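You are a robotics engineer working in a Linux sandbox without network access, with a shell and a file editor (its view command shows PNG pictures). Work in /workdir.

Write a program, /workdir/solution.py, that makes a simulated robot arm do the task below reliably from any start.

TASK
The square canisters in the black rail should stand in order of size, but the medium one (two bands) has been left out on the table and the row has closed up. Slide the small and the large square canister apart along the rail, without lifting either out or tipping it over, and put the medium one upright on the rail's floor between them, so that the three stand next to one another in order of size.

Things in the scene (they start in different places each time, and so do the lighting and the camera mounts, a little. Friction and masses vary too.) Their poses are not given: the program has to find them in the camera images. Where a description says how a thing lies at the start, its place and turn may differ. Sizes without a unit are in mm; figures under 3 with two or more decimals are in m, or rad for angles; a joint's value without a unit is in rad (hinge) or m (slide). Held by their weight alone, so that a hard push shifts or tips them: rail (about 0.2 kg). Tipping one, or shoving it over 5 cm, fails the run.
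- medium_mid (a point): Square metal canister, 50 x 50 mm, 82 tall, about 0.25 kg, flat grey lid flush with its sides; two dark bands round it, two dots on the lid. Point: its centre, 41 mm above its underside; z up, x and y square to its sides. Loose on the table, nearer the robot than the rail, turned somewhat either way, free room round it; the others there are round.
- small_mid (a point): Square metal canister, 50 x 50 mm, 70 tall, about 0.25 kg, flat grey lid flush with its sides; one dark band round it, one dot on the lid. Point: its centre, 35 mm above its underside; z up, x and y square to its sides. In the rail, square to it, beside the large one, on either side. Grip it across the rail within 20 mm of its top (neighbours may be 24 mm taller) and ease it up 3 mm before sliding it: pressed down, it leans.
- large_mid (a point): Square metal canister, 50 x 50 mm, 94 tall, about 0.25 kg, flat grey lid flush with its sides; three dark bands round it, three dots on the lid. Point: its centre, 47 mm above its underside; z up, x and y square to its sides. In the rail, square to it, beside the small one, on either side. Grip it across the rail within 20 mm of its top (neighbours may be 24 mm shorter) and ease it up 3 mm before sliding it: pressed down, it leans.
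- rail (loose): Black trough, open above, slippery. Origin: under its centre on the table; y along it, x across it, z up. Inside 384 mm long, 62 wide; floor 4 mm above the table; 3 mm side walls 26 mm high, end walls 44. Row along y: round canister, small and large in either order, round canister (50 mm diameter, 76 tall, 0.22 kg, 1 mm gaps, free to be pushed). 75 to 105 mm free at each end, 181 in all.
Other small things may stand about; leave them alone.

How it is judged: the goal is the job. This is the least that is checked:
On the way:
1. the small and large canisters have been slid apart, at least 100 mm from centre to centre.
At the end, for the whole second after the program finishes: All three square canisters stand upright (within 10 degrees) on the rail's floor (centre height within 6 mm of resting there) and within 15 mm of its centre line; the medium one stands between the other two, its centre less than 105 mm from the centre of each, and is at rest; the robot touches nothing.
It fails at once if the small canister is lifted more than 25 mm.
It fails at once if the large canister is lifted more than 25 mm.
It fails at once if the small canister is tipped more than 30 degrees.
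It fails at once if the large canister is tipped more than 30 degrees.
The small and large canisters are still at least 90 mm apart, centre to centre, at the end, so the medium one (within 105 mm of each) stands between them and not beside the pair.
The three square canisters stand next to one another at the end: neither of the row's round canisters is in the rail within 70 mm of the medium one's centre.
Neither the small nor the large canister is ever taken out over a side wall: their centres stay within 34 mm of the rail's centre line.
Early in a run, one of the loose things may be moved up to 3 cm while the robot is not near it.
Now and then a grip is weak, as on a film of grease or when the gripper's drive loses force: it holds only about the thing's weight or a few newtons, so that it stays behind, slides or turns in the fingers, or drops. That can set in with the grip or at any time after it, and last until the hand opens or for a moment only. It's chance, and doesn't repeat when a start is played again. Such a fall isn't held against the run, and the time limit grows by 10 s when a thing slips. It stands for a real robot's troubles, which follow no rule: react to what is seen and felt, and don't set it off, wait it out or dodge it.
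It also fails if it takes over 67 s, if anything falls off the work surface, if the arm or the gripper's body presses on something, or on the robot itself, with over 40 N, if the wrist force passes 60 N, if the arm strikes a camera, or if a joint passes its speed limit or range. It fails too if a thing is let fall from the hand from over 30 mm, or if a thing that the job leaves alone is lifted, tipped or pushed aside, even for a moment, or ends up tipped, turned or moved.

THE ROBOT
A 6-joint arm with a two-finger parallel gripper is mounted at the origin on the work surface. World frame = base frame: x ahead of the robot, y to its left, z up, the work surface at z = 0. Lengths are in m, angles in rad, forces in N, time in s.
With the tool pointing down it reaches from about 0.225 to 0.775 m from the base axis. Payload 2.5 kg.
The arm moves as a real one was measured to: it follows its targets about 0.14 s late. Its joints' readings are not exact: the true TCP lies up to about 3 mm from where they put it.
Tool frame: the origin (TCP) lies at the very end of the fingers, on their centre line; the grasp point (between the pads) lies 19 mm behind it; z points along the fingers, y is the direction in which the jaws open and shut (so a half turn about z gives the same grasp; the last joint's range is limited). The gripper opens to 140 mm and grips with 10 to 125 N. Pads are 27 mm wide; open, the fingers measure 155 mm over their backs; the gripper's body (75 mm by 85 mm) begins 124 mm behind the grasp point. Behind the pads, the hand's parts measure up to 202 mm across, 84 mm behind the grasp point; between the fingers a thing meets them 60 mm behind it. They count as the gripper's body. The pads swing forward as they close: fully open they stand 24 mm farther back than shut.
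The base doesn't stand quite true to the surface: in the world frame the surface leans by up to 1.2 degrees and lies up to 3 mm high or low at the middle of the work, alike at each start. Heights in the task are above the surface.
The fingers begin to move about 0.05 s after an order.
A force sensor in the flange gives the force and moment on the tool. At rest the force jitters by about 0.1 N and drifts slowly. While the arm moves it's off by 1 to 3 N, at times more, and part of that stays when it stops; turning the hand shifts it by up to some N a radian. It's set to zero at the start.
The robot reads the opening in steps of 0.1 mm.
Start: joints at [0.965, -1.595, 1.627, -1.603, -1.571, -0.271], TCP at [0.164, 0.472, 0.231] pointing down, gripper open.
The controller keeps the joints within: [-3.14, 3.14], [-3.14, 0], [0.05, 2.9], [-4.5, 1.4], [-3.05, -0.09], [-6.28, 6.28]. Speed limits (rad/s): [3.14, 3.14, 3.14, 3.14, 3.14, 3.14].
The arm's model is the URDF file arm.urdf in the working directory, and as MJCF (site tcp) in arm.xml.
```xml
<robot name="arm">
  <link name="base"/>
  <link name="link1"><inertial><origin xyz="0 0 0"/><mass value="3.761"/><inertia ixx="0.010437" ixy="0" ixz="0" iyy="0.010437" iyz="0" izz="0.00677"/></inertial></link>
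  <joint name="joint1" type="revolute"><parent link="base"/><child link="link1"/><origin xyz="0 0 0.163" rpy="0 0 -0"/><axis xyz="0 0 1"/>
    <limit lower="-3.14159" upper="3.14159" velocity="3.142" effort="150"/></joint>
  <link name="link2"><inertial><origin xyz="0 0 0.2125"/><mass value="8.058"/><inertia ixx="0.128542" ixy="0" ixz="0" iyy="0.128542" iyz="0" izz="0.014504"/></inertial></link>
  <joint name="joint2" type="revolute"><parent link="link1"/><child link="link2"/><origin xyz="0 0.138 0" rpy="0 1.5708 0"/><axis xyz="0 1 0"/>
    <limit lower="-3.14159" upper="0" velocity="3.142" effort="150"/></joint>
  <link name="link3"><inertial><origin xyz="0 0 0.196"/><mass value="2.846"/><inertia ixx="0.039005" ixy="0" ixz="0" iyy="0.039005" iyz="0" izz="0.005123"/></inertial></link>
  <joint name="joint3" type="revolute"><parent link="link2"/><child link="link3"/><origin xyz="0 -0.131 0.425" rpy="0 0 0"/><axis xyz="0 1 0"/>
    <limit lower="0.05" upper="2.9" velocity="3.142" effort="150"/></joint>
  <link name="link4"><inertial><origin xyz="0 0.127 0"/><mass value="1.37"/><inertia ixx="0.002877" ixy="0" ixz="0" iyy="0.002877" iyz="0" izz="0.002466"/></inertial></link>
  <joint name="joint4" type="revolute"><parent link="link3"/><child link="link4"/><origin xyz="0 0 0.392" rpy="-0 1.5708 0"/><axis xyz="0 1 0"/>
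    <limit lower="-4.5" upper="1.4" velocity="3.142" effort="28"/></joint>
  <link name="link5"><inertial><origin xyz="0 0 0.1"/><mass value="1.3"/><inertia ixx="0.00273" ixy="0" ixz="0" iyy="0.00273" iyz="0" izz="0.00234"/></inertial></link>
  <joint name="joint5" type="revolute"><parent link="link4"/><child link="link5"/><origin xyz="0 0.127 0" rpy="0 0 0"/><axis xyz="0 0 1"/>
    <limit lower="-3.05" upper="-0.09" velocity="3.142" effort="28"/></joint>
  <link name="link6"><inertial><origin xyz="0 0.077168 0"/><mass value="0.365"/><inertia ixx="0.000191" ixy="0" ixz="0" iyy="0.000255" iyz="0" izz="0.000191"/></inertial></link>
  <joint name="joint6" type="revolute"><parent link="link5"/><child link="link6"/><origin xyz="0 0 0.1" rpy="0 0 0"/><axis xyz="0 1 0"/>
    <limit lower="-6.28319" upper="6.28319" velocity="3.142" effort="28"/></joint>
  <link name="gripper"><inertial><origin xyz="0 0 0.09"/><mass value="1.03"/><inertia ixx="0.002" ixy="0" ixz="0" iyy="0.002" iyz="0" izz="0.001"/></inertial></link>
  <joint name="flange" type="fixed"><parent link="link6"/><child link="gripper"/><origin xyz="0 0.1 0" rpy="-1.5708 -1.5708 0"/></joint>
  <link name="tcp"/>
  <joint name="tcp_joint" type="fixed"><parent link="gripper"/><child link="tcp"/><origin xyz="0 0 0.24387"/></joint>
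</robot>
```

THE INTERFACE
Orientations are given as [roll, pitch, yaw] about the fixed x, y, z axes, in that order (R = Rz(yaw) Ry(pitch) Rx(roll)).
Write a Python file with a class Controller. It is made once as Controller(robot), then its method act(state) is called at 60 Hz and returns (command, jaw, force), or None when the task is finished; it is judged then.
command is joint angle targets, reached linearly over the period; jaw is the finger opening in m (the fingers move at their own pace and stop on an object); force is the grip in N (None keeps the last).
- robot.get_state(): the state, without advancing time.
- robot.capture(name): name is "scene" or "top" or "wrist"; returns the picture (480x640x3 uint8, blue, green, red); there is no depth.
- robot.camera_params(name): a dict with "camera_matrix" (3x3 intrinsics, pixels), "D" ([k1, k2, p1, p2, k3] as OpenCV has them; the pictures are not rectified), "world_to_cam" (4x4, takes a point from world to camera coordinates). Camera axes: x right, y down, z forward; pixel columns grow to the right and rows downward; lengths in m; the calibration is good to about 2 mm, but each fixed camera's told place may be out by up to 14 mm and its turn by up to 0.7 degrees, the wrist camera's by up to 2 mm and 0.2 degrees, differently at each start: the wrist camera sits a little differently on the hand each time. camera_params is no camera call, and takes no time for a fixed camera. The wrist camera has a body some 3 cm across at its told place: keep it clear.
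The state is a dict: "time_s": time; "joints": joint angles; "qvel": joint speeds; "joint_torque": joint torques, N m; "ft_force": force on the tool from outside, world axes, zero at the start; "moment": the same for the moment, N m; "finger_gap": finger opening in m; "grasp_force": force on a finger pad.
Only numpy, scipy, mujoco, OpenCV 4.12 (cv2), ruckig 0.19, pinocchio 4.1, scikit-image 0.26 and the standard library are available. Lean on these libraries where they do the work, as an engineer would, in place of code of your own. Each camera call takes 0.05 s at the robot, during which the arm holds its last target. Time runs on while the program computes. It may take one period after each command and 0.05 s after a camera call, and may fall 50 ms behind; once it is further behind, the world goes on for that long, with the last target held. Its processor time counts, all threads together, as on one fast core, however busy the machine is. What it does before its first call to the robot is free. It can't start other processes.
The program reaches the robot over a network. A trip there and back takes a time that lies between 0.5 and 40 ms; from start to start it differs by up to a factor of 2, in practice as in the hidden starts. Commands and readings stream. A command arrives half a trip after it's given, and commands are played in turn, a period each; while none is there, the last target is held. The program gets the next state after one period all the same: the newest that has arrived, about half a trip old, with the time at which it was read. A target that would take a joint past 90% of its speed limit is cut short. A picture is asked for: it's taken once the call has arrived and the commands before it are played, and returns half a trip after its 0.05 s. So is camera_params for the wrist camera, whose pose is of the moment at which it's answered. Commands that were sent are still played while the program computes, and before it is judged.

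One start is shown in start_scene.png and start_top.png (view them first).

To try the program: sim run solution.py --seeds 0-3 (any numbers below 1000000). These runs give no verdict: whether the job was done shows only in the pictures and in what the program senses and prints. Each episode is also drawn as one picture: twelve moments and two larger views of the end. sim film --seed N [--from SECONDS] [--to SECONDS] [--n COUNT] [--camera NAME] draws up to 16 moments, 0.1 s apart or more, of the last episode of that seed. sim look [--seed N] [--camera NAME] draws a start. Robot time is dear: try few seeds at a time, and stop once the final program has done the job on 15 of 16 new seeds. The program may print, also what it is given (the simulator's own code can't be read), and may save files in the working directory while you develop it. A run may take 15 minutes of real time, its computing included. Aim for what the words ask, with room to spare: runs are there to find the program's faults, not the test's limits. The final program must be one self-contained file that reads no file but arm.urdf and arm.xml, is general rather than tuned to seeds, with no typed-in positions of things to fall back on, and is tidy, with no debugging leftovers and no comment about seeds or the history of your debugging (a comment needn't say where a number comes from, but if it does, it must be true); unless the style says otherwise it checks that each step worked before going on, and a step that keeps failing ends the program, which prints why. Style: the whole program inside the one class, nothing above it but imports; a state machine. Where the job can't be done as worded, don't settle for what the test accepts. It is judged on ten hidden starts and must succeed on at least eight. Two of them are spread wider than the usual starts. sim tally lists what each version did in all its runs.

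```bash
cd /workdir; ls -la; cat arm.xml; sim --help; nproc
```

View /workdir/start_scene.png

View /workdir/start_top.png

```text
total 828
drwxr-xr-x  3 agent agent   4096 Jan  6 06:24 .
drwxr-xr-x 23 root  root    4096 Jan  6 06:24 ..
-rw-r--r--  1 agent agent   2854 Jan  1  1970 arm.urdf
-rw-r--r--  1 agent agent   1910 Jan  1  1970 arm.xml
drwxr-xr-x  2 agent agent   4096 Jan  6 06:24 pics
-rw-r--r--  1 agent agent 403568 Jan  1  1970 start_scene.png
-rw-r--r--  1 agent agent 418781 Jan  1  1970 start_top.png
<mujoco model="arm">
  <compiler angle="radian" eulerseq="XYZ"/>
  <worldbody>
    <body name="link1" pos="0 0 0.163" euler="0 0 -0">
      <joint name="joint1" axis="0 0 1" range="-3.14159 3.14159" armature="2.92"/>
      <inertial pos="0 0 0" mass="3.761" fullinertia="0.010437 0.010437 0.00677 0 0 0"/>
      <body name="link2" pos="0 0.138 0" euler="0 1.5708 0">
        <joint name="joint2" axis="0 1 0" range="-3.14159 0" armature="2.93"/>
        <inertial pos="0 0 0.2125" mass="8.058" fullinertia="0.128542 0.128542 0.014504 0 0 0"/>
        <body name="link3" pos="0 -0.131 0.425" euler="0 0 0">
          <joint name="joint3" axis="0 1 0" range="0.05 2.9" armature="2.59"/>
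          <inertial pos="0 0 0.196" mass="2.846" fullinertia="0.039005 0.039005 0.005123 0 0 0"/>
          <body name="link4" pos="0 0 0.392" euler="-0 1.5708 0">
            <joint name="joint4" axis="0 1 0" range="-4.5 1.4" armature="0.304"/>
            <inertial pos="0 0.127 0" mass="1.37" fullinertia="0.002877 0.002877 0.002466 0 0 0"/>
            <body name="link5" pos="0 0.127 0" euler="0 0 0">
              <joint name="joint5" axis="0 0 1" range="-3.05 -0.09" armature="0.299"/>
              <inertial pos="0 0 0.1" mass="1.3" fullinertia="0.00273 0.00273 0.00234 0 0 0"/>
              <body name="link6" pos="0 0 0.1" euler="0 0 0">
                <joint name="joint6" axis="0 1 0" range="-6.28319 6.28319" armature="0.292"/>
                <inertial pos="0 0.077168 0" mass="0.365" fullinertia="0.000191 0.000255 0.000191 0 0 0"/>
                <body name="gripper" pos="0 0.1 0" euler="-1.5708 -1.5708 0">
                  <inertial pos="0 0 0.090" mass="1.03" diaginertia="0.002 0.002 0.001"/>
                  <site name="tcp" pos="0 0 0.24387"/>
                </body>
              </body>
            </body>
          </body>
        </body>
      </body>
    </body>
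  </worldbody>
</mujoco>usage: sim [-h] {run,look,film,tally} ...

positional arguments:
  {run,look,film,tally}

options:
  -h, --help            show this help message and exit
4
```

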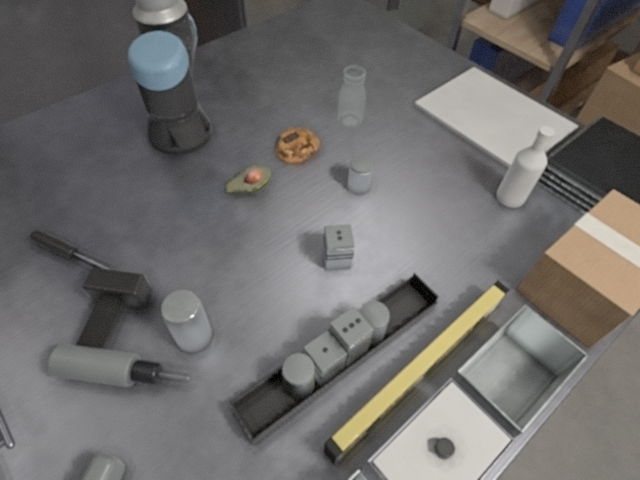

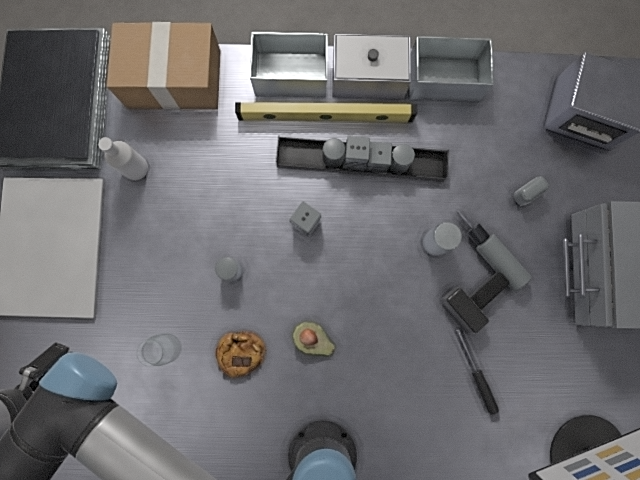

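```bash
cd /workdir; for c in run look film tally; do sim $c --help; done; for s in 0 1 2 3 4 5 6 7; do sim look --seed $s --camera top; done; sim look --seed 0 --camera wrist; ls pics
```

```text
usage: sim run [-h] [--seeds SEEDS] [--film] program

positional arguments:
  program

options:
  -h, --help     show this help message and exit
  --seeds SEEDS
  --film
usage: sim look [-h] [--seed SEED] [--camera CAMERA]

options:
  -h, --help       show this help message and exit
  --seed SEED
  --camera CAMERA
usage: sim film [-h] [--seed SEED] [--from START] [--to STOP] [--n N]
                [--camera CAMERA]

options:
  -h, --help       show this help message and exit
  --seed SEED
  --from START
  --to STOP
  --n N
  --camera CAMERA
usage: sim tally [-h] [program]

positional arguments:
  program

options:
  -h, --help  show this help message and exit
picture: /workdir/pics/look_1.png
picture: /workdir/pics/look_2.png
picture: /workdir/pics/look_3.png
picture: /workdir/pics/look_4.png
picture: /workdir/pics/look_5.png
picture: /workdir/pics/look_6.png
picture: /workdir/pics/look_7.png
picture: /workdir/pics/look_8.png
picture: /workdir/pics/look_9.png
look_1.png
look_2.png
look_3.png
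look_4.png
look_5.png
look_6.png
look_7.png
look_8.png
look_9.png
```

```bash
cd /workdir; python -c "
import cv2,numpy as np
im=[cv2.imread(f'pics/look_{i}.png') for i in range(1,10)]
print([i.shape for i in im])
cv2.imwrite('m.png',np.vstack([np.hstack(im[i*3:i*3+3]) for i in range(3)]))"
```

View /workdir/m.png

```text
[(480, 640, 3), (480, 640, 3), (480, 640, 3), (480, 640, 3), (480, 640, 3), (480, 640, 3), (480, 640, 3), (480, 640, 3), (480, 640, 3)]
```

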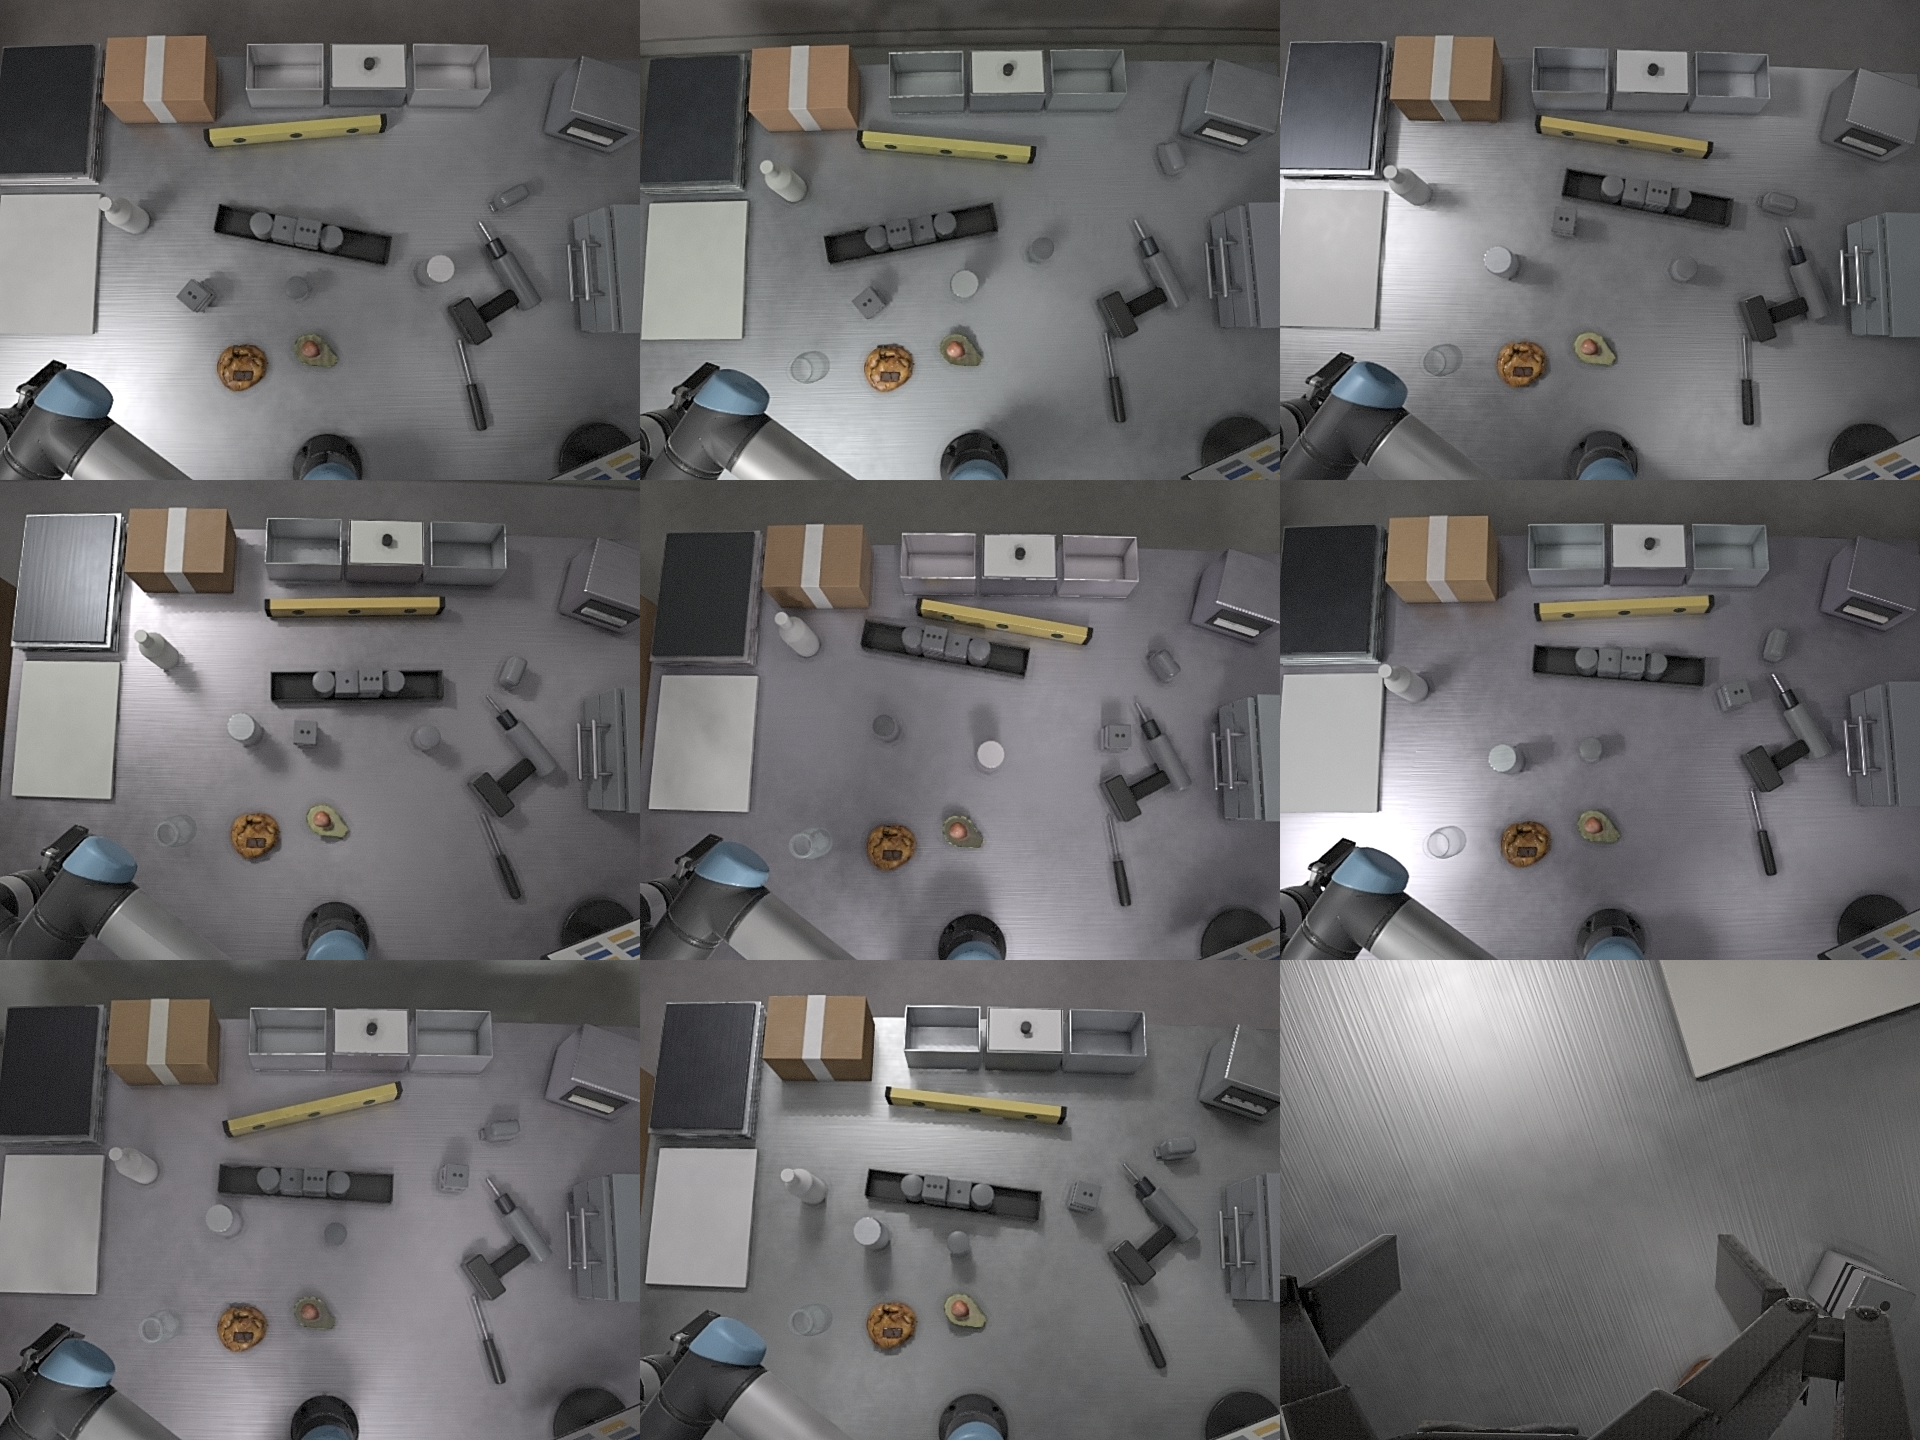

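```bash
cd /workdir; mkdir -p data; cat > probe0.py <<'E'
import numpy as np, cv2, pickle, time, os
class Controller:
    def __init__(s, robot):
        s.r=robot
    def act(s, st):
        d={'st':st}
        for c in ('top','scene','wrist'):
            d[c]=(s.r.capture(c), s.r.camera_params(c))
            print(c,d[c][1], s.r.get_state()['time_s'])
        print(st)
        pickle.dump(d,open(f'/workdir/data/p0_{time.time():.3f}.pkl','wb'))
        return None
E
sim run probe0.py --seeds 0; ls data pics
```

```text
seed 0: ran (1.55 s)
  peaks (forces smoothed over 0.04 s; joint_speed as a share of its limit): {'wrist_N': 0.02, 'joint_speed': 0.0}
  printed:
    top {'camera_matrix': array([[529.25558117,   0.        , 318.83811273],
           [  0.        , 529.25558117, 242.04803143],
           [  0.        ,   0.        ,   1.        ]]), 'D': array([-0.07577027,  0.        ,  0.        ,  0.        ,  0.        ]), 'world_to_cam': array([[-0.01296425, -0.99990427,  0.00483427,  0.0229706 ],
           [-0.99196688,  0.01225263, -0.12590303,  0.50117707],
           [ 0.12583174, -0.00642767, -0.99203077,  1.14309207],
           [ 0.        ,  0.        ,  0.        ,  1.        ]])} 0.0667
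    scene {'camera_matrix': array([[454.28493876,   0.        , 314.67857967],
           [  0.        , 454.28493876, 235.32487393],
           [  0.        ,   0.        ,   1.        ]]), 'D': array([0.0275861, 0.       , 0.       , 0.       , 0.       ]), 'world_to_cam': array([[ 0.71096436,  0.70315006, -0.01047256, -0.36118611],
           [ 0.56978397, -0.5847166 , -0.57745366, -0.21799033],
           [-0.41216006,  0.40458187, -0.81635629,  1.1259565 ],
           [ 0.        ,  0.        ,  0.        ,  1.        ]])} 0.1417
    wrist {'camera_matrix': array([[477.94937501,   0.        , 323.3338839 ],
           [  0.        , 477.94937501, 239.09053745],
           [  0.        ,   0.        ,   1.        ]]), 'D': array([-0.07572071,  0.        ,  0.        ,  0.        ,  0.        ]), 'world_to_cam': array([[ 0.94422047, -0.32931143, -0.00130224, -0.02012323],
           [-0.32150756, -0.92268627,  0.21279786,  0.46153999],
           [-0.07127833, -0.20050941, -0.97709538,  0.56634447],
           [ 0.        ,  0.        ,  0.        ,  1.        ]])} 0.2417
    {'time_s': 0.0, 'joints': array([ 0.964668, -1.594512,  1.62726 , -1.603488, -1.5708  , -0.27138 ]), 'qvel': array([ 0.00057455, -0.00026146, -0.00068951, -0.00069339, -0.00064878,
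            0.00023665]), 'joint_torque': array([-4.11718274e-01, -2.22651191e+01, -2.37270190e+01, -2.65875771e+00,
           -2.19874546e-02,  3.29001900e-03]), 'ft_force': array([0., 0., 0.]), 'moment': array([-8.37471907e-05, -1.17834973e-03,  7.12796005e-04]), 'grasp_force': 0.0, 'finger_gap': 0.140052}
1 run
data:
p0_1799216708.621.pkl

pics:
look_1.png
look_2.png
look_3.png
look_4.png
look_5.png
look_6.png
look_7.png
look_8.png
look_9.png
```

```bash
cd /workdir; cat > t.py <<'E'
import pickle,glob,numpy as np,mujoco,cv2
np.set_printoptions(precision=4,suppress=True)
d=pickle.load(open(glob.glob('data/p0*')[0],'rb'))
m=mujoco.MjModel.from_xml_path('arm.xml');D=mujoco.MjData(m)
D.qpos[:]=d['st']['joints'];mujoco.mj_kinematics(m,D)
T=np.eye(4);T[:3,:3]=D.site_xmat[0].reshape(3,3);T[:3,3]=D.site_xpos[0];print(T)
for c in('top','scene','wrist'):print(np.linalg.inv(d[c][1]['world_to_cam']))
print(np.linalg.inv(T)@np.linalg.inv(d['wrist'][1]['world_to_cam']))
cv2.imwrite('m.png',cv2.resize(d['top'][0][170:330,160:480],None,fx=4,fy=4,interpolation=cv2.INTER_CUBIC))
E
python t.py
```

View /workdir/m.png

```text
[[ 0.3285  0.9445 -0.      0.1643]
 [ 0.9445 -0.3285 -0.0001  0.4722]
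 [-0.0001 -0.     -1.      0.2312]
 [ 0.      0.      0.      1.    ]]
[[-0.013  -0.992   0.1258  0.3536]
 [-0.9999  0.0123 -0.0064  0.0242]
 [ 0.0048 -0.1259 -0.992   1.197 ]
 [ 0.      0.      0.      1.    ]]
[[ 0.711   0.5698 -0.4122  0.8451]
 [ 0.7032 -0.5847  0.4046 -0.329 ]
 [-0.0105 -0.5775 -0.8164  0.7895]
 [ 0.      0.      0.      1.    ]]
[[ 0.9442 -0.3215 -0.0713  0.2078]
 [-0.3293 -0.9227 -0.2005  0.5328]
 [-0.0013  0.2128 -0.9771  0.4551]
 [ 0.      0.      0.      1.    ]]
[[-0.0008 -0.9771 -0.2127  0.0715]
 [ 1.     -0.0005 -0.0014  0.0212]
 [ 0.0013 -0.2127  0.9771 -0.224 ]
 [ 0.      0.      0.      1.    ]]
```

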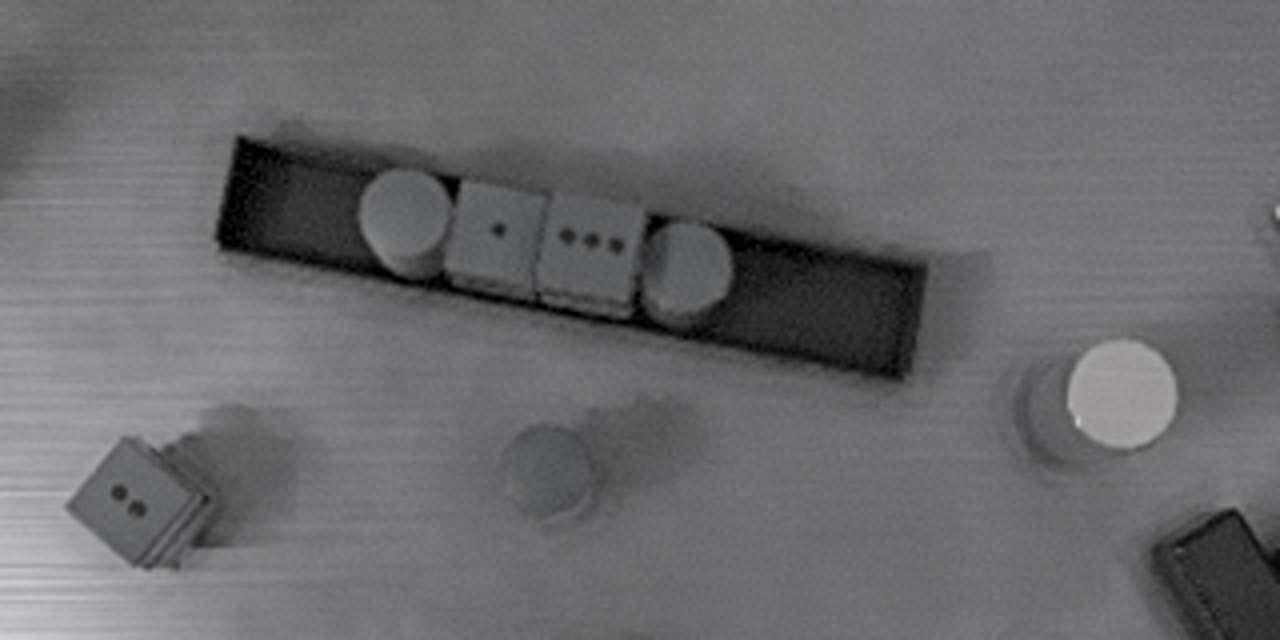

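```bash
cd /workdir; for s in $(seq 8 39); do sim look --seed $s --camera top >/dev/null; done; ls pics | wc -l
cat > t2.py <<'E'
import pickle,glob,numpy as np,cv2,time
d=pickle.load(open(glob.glob('data/p0*')[0],'rb'));P=d['top'][1]
def rect(img,P,z,x0,y0,nx,ny,res):
    X,Y=np.meshgrid(x0+res*np.arange(nx),y0+res*np.arange(ny))
    W=P['world_to_cam'];p=np.stack([X,Y,np.full_like(X,z)],-1)@W[:3,:3].T+W[:3,3]
    u=p[...,:2]/p[...,2:];r2=(u**2).sum(-1,keepdims=True);u=u*(1+P['D'][0]*r2);K=P['camera_matrix']
    u=(u*K[0,0]+K[:2,2]).astype(np.float32)
    return cv2.remap(img,u,None,cv2.INTER_LINEAR)
def tmpl(n,a,res):
    h=int(.02/res);X,Y=np.meshgrid(*[np.arange(-h,h+1)*res]*2);t=np.ones_like(X)
    for k in np.arange(n)-(n-1)/2:
        t-=np.clip((.004-np.hypot(X-k*.013*np.cos(a),Y-k*.013*np.sin(a)))/.003+.5,0,1)
    return t.astype(np.float32),(np.hypot(X,Y)<=.0205).astype(np.float32)
tiles=[]
for i in list(range(1,9))+list(range(10,42)):
    img=cv2.imread(f'pics/look_{i}.png');res=.0015
    g=rect(cv2.cvtColor(img,cv2.COLOR_BGR2GRAY).astype(np.float32),P,.085,.2,-.5,400,667,res)
    t0=time.time();o=[]
    for n in(3,2):
        S=np.array([np.nan_to_num(cv2.matchTemplate(g,tmpl(n,a,res)[0],cv2.TM_CCOEFF_NORMED,mask=tmpl(n,a,res)[1])) for a in np.radians(np.arange(0,180,15))])
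        M=S.max(0);r=[]
        if n==2: cv2.circle(M,b3,20,0,-1)
        for k in range(2):
            y,x=np.unravel_index(M.argmax(),M.shape);r.append((M[y,x],.2+(x+13)*res,-.5+(y+13)*res,15*S[:,y,x].argmax()));cv2.circle(M,(int(x),int(y)),15,0,-1)
            if k==0:b3=(int(x),int(y))
        o.append('%.2f (%.3f %.3f %3d)'%r[0]+' 2nd %.2f'%r[1][0])
    print(i,o,'%.2f'%(time.time()-t0))
    tiles.append(img[90:380,80:560])
for k in range(2):cv2.imwrite(f'm{k}.png',np.vstack([np.hstack(tiles[k*20+j*4:k*20+j*4+4]) for j in range(5)]))
E
python t2.py
```

View /workdir/m1.png

```text
41
1 ['0.94 (0.521 0.040  75) 2nd 0.72', '0.92 (0.386 0.286  45) 2nd 0.64'] 0.81
2 ['0.91 (0.524 0.146 105) 2nd 0.70', '0.94 (0.371 0.211 135) 2nd 0.71'] 0.79
3 ['0.95 (0.604 -0.114  75) 2nd 0.75', '0.94 (0.546 0.091  75) 2nd 0.71'] 0.79
4 ['0.95 (0.587 -0.096  90) 2nd 0.75', '0.95 (0.475 0.047  90) 2nd 0.69'] 0.79
5 ['0.93 (0.683 0.069  75) 2nd 0.78', '0.96 (0.463 -0.326  90) 2nd 0.66'] 0.77
6 ['0.92 (0.633 -0.059  90) 2nd 0.73', '0.96 (0.557 -0.284 105) 2nd 0.69'] 0.81
7 ['0.92 (0.545 0.025  90) 2nd 0.73', '0.93 (0.551 -0.281  90) 2nd 0.69'] 0.81
8 ['0.88 (0.530 0.069  90) 2nd 0.77', '0.96 (0.509 -0.259  75) 2nd 0.62'] 0.83
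10 ['0.95 (0.599 -0.024  90) 2nd 0.74', '0.97 (0.491 -0.044 105) 2nd 0.71'] 0.82
11 ['0.88 (0.650 -0.096  90) 2nd 0.74', '0.97 (0.508 0.223  90) 2nd 0.73'] 0.79
12 ['0.91 (0.669 -0.054  75) 2nd 0.78', '0.93 (0.592 0.064  90) 2nd 0.65'] 0.79
13 ['0.92 (0.488 -0.064  75) 2nd 0.73', '0.91 (0.432 0.231 105) 2nd 0.68'] 0.82
14 ['0.86 (0.661 0.076  90) 2nd 0.75', '0.93 (0.555 0.136  75) 2nd 0.67'] 0.83
15 ['0.90 (0.698 0.082  90) 2nd 0.70', '0.88 (0.544 0.286  75) 2nd 0.64'] 0.79
16 ['0.89 (0.665 -0.071  90) 2nd 0.74', '0.95 (0.452 -0.322  60) 2nd 0.62'] 0.80
17 ['0.90 (0.667 -0.060  75) 2nd 0.63', '0.84 (0.514 -0.209  75) 2nd 0.56'] 0.79
18 ['340282346638528859811704183484516925440.00 (0.275 -0.461  15) 2nd 0.94', '0.96 (0.476 0.176 135) 2nd 0.82'] 0.78
19 ['0.91 (0.554 -0.084  90) 2nd 0.73', '0.94 (0.452 -0.323  45) 2nd 0.62'] 0.82
20 ['0.94 (0.565 -0.013  75) 2nd 0.75', '0.95 (0.469 0.106  60) 2nd 0.68'] 0.83
21 ['0.90 (0.514 -0.019  75) 2nd 0.72', '0.93 (0.353 0.261  60) 2nd 0.63'] 0.81
22 ['0.95 (0.671 0.006  90) 2nd 0.72', '0.94 (0.508 0.049  90) 2nd 0.70'] 0.80
23 ['0.89 (0.584 -0.026  75) 2nd 0.74', '0.95 (0.404 0.337  90) 2nd 0.62'] 0.80
24 ['0.94 (0.610 -0.086  90) 2nd 0.72', '0.95 (0.492 0.070 120) 2nd 0.63'] 0.81
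25 ['0.92 (0.617 0.094  75) 2nd 0.76', '0.97 (0.512 -0.248  60) 2nd 0.56'] 0.78
26 ['0.96 (0.555 -0.104  90) 2nd 0.72', '0.94 (0.383 0.240 105) 2nd 0.68'] 0.78
27 ['0.92 (0.571 -0.171  90) 2nd 0.74', '0.94 (0.455 -0.064  90) 2nd 0.59'] 0.81
28 ['0.96 (0.661 -0.089  90) 2nd 0.75', '0.94 (0.508 0.170  75) 2nd 0.63'] 0.81
29 ['0.91 (0.669 -0.093  90) 2nd 0.73', '0.94 (0.528 -0.309  90) 2nd 0.61'] 0.82
30 ['0.92 (0.706 -0.076  75) 2nd 0.74', '0.97 (0.445 -0.148  60) 2nd 0.58'] 0.78
31 ['0.94 (0.522 -0.090  90) 2nd 0.74', '0.95 (0.440 0.145 105) 2nd 0.69'] 0.82
32 ['0.93 (0.536 0.081  90) 2nd 0.69', '0.93 (0.530 -0.245  60) 2nd 0.61'] 0.76
33 ['0.94 (0.502 -0.053  90) 2nd 0.74', '0.92 (0.388 0.243 120) 2nd 0.73'] 0.79
34 ['0.94 (0.596 -0.053  90) 2nd 0.75', '0.95 (0.473 -0.104  75) 2nd 0.71'] 0.78
35 ['0.88 (0.681 0.055  75) 2nd 0.73', '0.92 (0.362 -0.269  45) 2nd 0.65'] 0.75
36 ['0.97 (0.629 0.100  90) 2nd 0.74', '0.93 (0.506 -0.010  60) 2nd 0.65'] 0.77
37 ['0.92 (0.530 0.026 105) 2nd 0.75', '0.97 (0.419 -0.131 105) 2nd 0.63'] 0.77
38 ['0.92 (0.598 0.073  90) 2nd 0.74', '0.96 (0.428 0.201 120) 2nd 0.62'] 0.80
39 ['0.91 (0.679 -0.148  90) 2nd 0.73', '0.95 (0.512 0.179  75) 2nd 0.73'] 0.78
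40 ['0.90 (0.684 -0.155  90) 2nd 0.73', '0.95 (0.391 -0.317  75) 2nd 0.60'] 0.80
41 ['0.92 (0.528 0.102  90) 2nd 0.69', '0.93 (0.440 -0.120  90) 2nd 0.59'] 0.77
```

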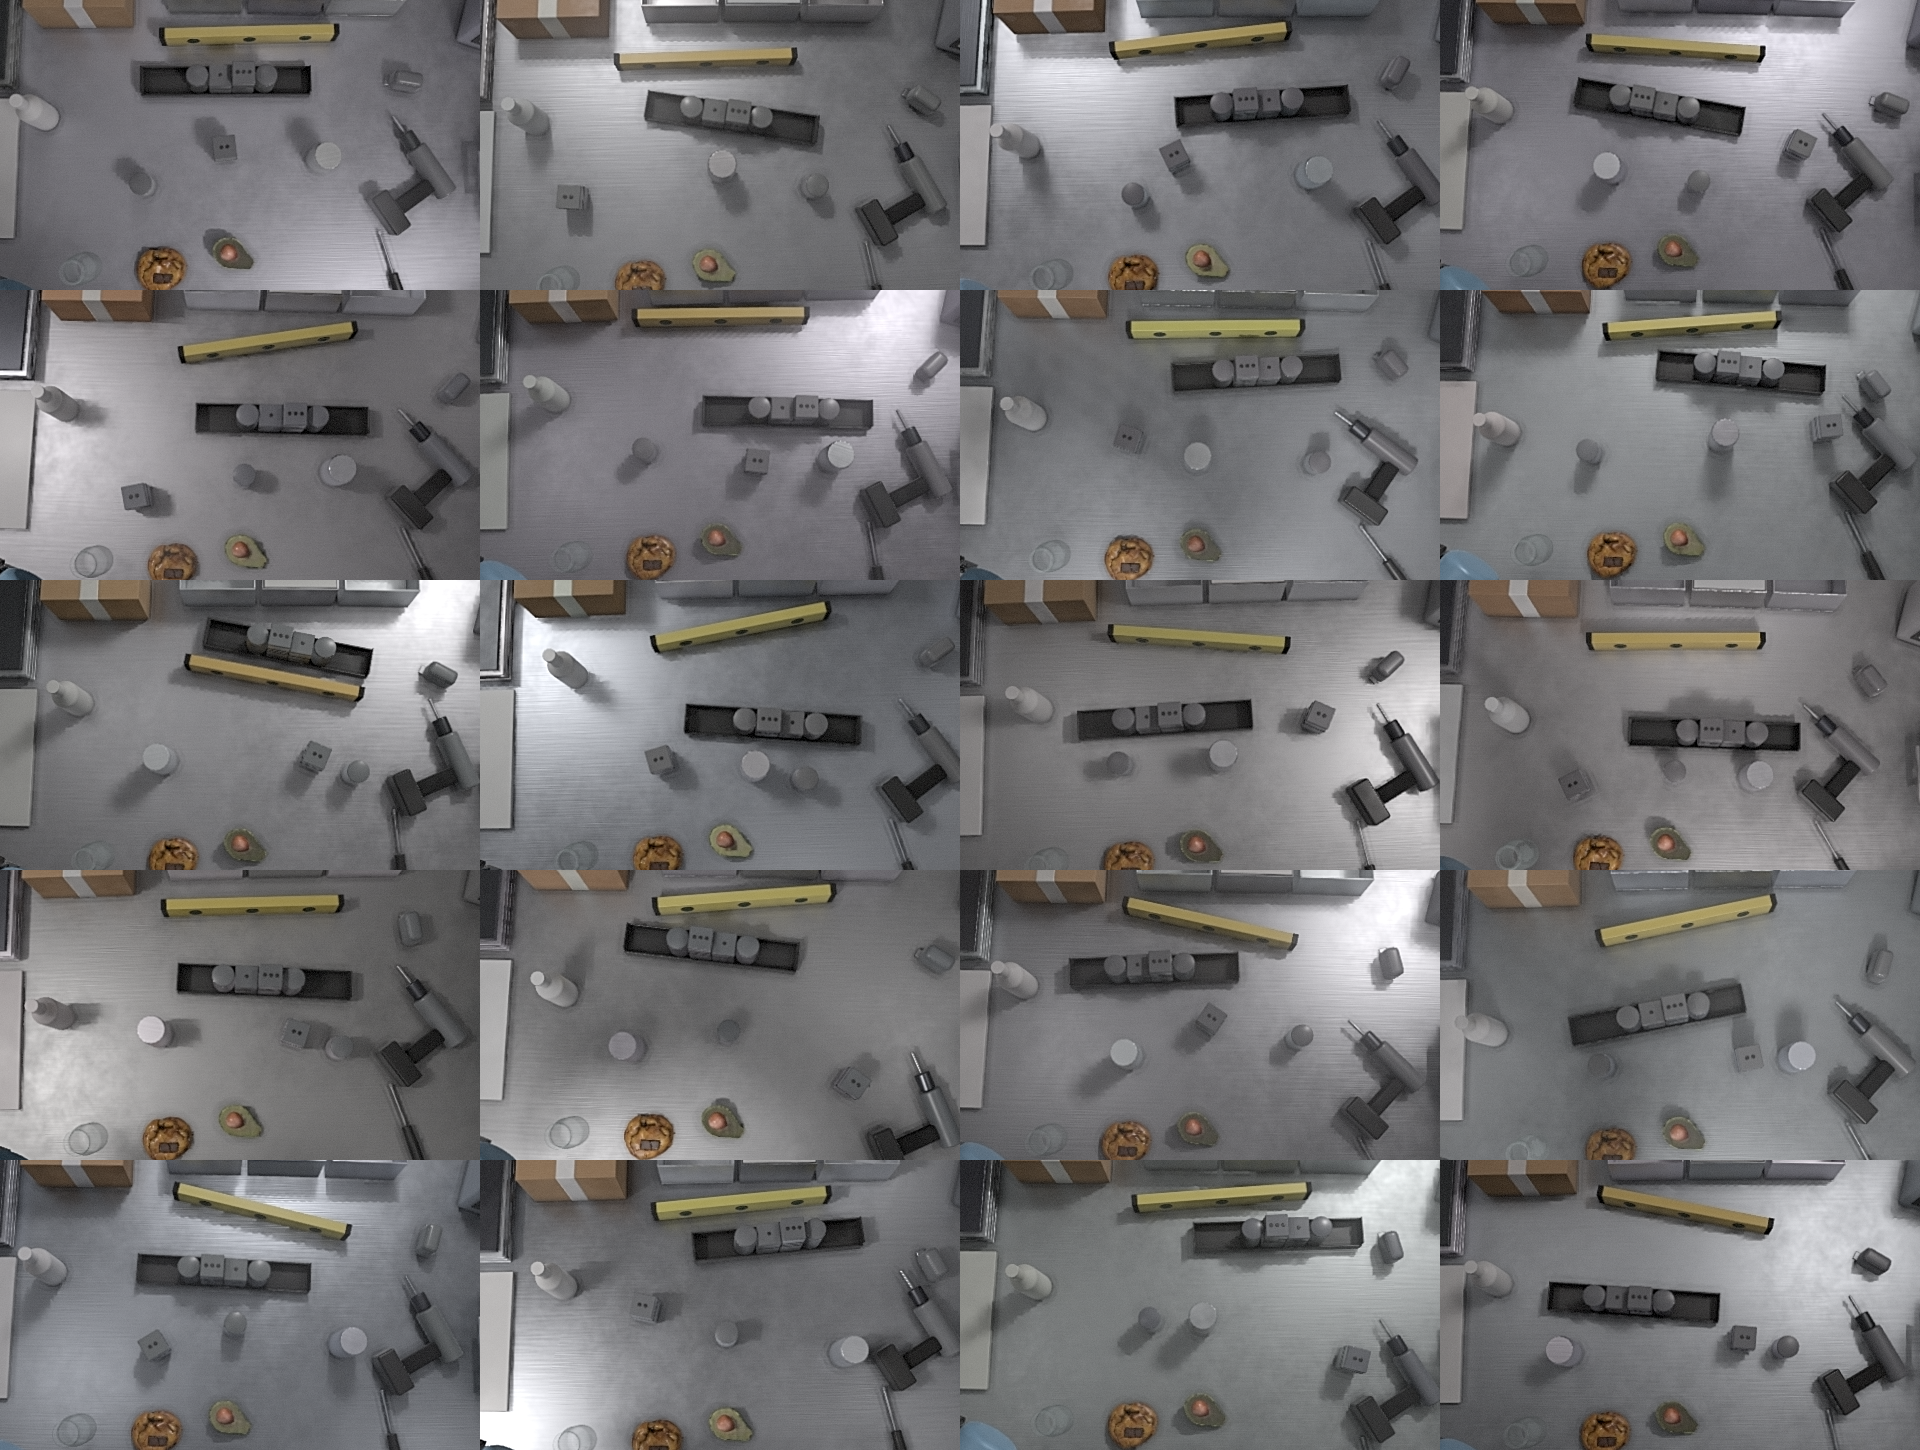

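```bash
cd /workdir; cat > probe1.py <<'E'
import numpy as np, cv2, pickle, time, mujoco, ruckig
from scipy.spatial.transform import Rotation as Rot
class Controller:
    def __init__(s, robot):
        s.r=robot; s.m=mujoco.MjModel.from_xml_path('arm.xml'); s.d=mujoco.MjData(s.m)
        s.g=s.run(); s.jaw=.14; s.f=40; s.shots=[]; s.log=[]
    def act(s,st):
        s.st=st
        o=next(s.g,None)
        if o is not None: s.log.append((st,s.pose.copy(),s.jaw))
        else: pickle.dump((s.shots,s.log),open(f'/workdir/data/p1_{time.time():.0f}.pkl','wb'))
        return o
    def fk(s,q):
        s.d.qpos[:]=q; mujoco.mj_kinematics(s.m,s.d); mujoco.mj_comPos(s.m,s.d)
        return s.d.site_xpos[0].copy(), s.d.site_xmat[0].reshape(3,3).copy()
    def ik(s,p):
        R=Rot.from_euler('xyz',[np.pi,0,p[3]]).as_matrix(); q=s.q.copy(); J=np.zeros((6,6))
        for _ in range(3):
            x,Q=s.fk(q); mujoco.mj_jacSite(s.m,s.d,J[:3],J[3:],0)
            q+=np.linalg.solve(J,np.r_[p[:3]-x,Rot.from_matrix(R@Q.T).as_rotvec()])
        return q
    def hold(s,t):
        for _ in range(int(t*60)): yield s.q,s.jaw,s.f
    def move(s,p,v=.5):
        i=ruckig.InputParameter(4); i.current_position=list(s.pose); i.target_position=list(p)
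        i.max_velocity=[v]*3+[1.5]; i.max_acceleration=[1.2]*3+[4]; i.max_jerk=[8]*3+[30]; i.synchronization=ruckig.Synchronization.Phase
        T=ruckig.Trajectory(4); ruckig.Ruckig(4).calculate(i,T)
        for t in np.arange(1/60,T.duration+1/60,1/60):
            s.pose=np.array(T.at_time(min(t,T.duration))[0]); s.q=s.ik(s.pose); yield s.q,s.jaw,s.f
    def shot(s,c,tag):
        im=s.r.capture(c); P=s.r.camera_params(c); s.shots.append((tag,c,im,P,s.r.get_state(),s.pose.copy())); return im,P
    def find(s,im,P,n,z,lo,hi,res,ex=None):
        X,Y=np.meshgrid(np.arange(lo[0],hi[0],res),np.arange(lo[1],hi[1],res))
        W=P['world_to_cam'];p=np.stack([X,Y,np.full_like(X,z)],-1)@W[:3,:3].T+W[:3,3]
        u=p[...,:2]/p[...,2:];u=u*(1+P['D'][0]*(u**2).sum(-1,keepdims=True));K=P['camera_matrix']
        g=cv2.remap(cv2.cvtColor(im,6).astype(np.float32),(u*K[0,0]+K[:2,2]).astype(np.float32),None,1)
        g+=np.random.rand(*g.shape).astype(np.float32)*2
        h=int(.017/res);A,B=np.meshgrid(*[np.arange(-h,h+1)*res]*2);S=[];an=np.radians(np.arange(30,150,10 if res>.001 else 2))
        for a in an:
            t=np.ones_like(A)
            for k in np.arange(n)-(n-1)/2: t-=np.clip((.004-np.hypot(A-k*.013*np.cos(a),B-k*.013*np.sin(a)))/.003+.5,0,1)
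            S.append(cv2.matchTemplate(g,t.astype(np.float32),cv2.TM_CCOEFF_NORMED))
        S=np.array(S);k,y,x=np.unravel_index(S.argmax(),S.shape)
        o=np.array([X[y+h,x+h],Y[y+h,x+h],an[k]]);print(n,o,S.max());return o
    def run(s):
        s.q=np.array(s.st['joints']); x,R=s.fk(s.q); s.pose=np.r_[x,np.arctan2(R[1,0],R[0,0])]
        im,P=s.shot('top','t0'); s.shot('scene','s0')
        L=s.find(im,P,3,.098,(.4,-.3),(.8,.3),.0015); M=s.find(im,P,2,.082,(.28,-.42),(.68,.42),.0015)
        yield from s.move([*s.pose[:2],.27,s.pose[3]])
        u=np.array([np.cos(L[2]),np.sin(L[2])])
        for k,(o,z) in enumerate([(.03,.27),(0,.17),(-.08,.17)]):
            yield from s.move([*(L[:2]+o*u),z,L[2]]); yield from s.hold(.4); im,P=s.shot('wrist',f'row{k}')
            L2=s.find(im,P,3,.098,L[:2]-.06,L[:2]+.06,.001)
        s.jaw=.07; L=L2
        yield from s.move([*L[:2],.13,L[2]]); yield from s.hold(.6); s.shot('wrist','rowlow')
        yield from s.move([*L[:2],.22,L[2]])
        yield from s.move([*M[:2],.22,M[2]]); yield from s.hold(.4); im,P=s.shot('wrist','m0')
        M=s.find(im,P,2,.082,M[:2]-.06,M[:2]+.06,.001)
        yield from s.move([*M[:2],.13,M[2]]); yield from s.hold(.4); im,P=s.shot('wrist','m1')
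        M=s.find(im,P,2,.082,M[:2]-.06,M[:2]+.06,.001)
        yield from s.move([*M[:2],.033,M[2]],.2); yield from s.hold(.3); s.shot('wrist','m2'); s.shot('scene','m2')
        s.jaw=.03; yield from s.hold(1); s.shot('wrist','m3')
        yield from s.move([*M[:2],.053,M[2]],.1); yield from s.hold(.5); s.shot('wrist','m4')
        f0=s.st['ft_force'][2]
        for _ in range(200):
            s.pose[2]-=.015/60; s.q=s.ik(s.pose); yield s.q,s.jaw,s.f
            if s.st['ft_force'][2]-f0>4: break
        yield from s.hold(.5); s.jaw=.07; yield from s.hold(.6)
        yield from s.move([*M[:2],.13,M[2]],.2); yield from s.hold(.4); s.shot('wrist','m5')
E
sim run probe1.py --seeds 2-3; ls data pics | grep -v look
```

```text
seed 2: ran (18.9 s, 0.07 s of it while the program computed)
  peaks (forces smoothed over 0.04 s; joint_speed as a share of its limit): {'wrist_N': 33.65, 'joint_speed': 0.52}
  printed:
    3 [ 0.613     -0.1095     1.3962634] 0.9743371
    2 [0.55      0.099     1.3962634] 0.9515442
    3 [ 0.6       -0.1125     1.3962634] 0.9545421
    3 [ 0.6       -0.1125     1.3962634] 0.93739223
    3 [ 0.6       -0.1125     1.3962634] 0.9294498
    2 [0.553      0.105      1.43116999] 0.95076185
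    2 [0.552      0.105      1.43116999] 0.93101794
seed 3: ran (18.52 s, 0.07 s of it while the program computed)
  peaks (forces smoothed over 0.04 s; joint_speed as a share of its limit): {'wrist_N': 39.76, 'joint_speed': 0.58}
  printed:
    3 [ 0.568      -0.0735      1.57079633] 0.96183085
    2 [0.451      0.0675     1.57079633] 0.96644455
    3 [ 0.565      -0.0645      1.60570291] 0.94830006
    3 [ 0.565      -0.0645      1.60570291] 0.935671
    3 [ 0.565      -0.0645      1.60570291] 0.9081797
    2 [0.47       0.0675     1.53588974] 0.94816875
    2 [0.47       0.0675     1.53588974] 0.9328578
seed 2 drawn, picture: /workdir/pics/film_3_2.png
seed 3 drawn, picture: /workdir/pics/film_3_3.png
2 run
data:
p0_1799216708.621.pkl
p1_1799216974.pkl
p1_1799216975.pkl

pics:
film_3_2.png
film_3_3.png
```

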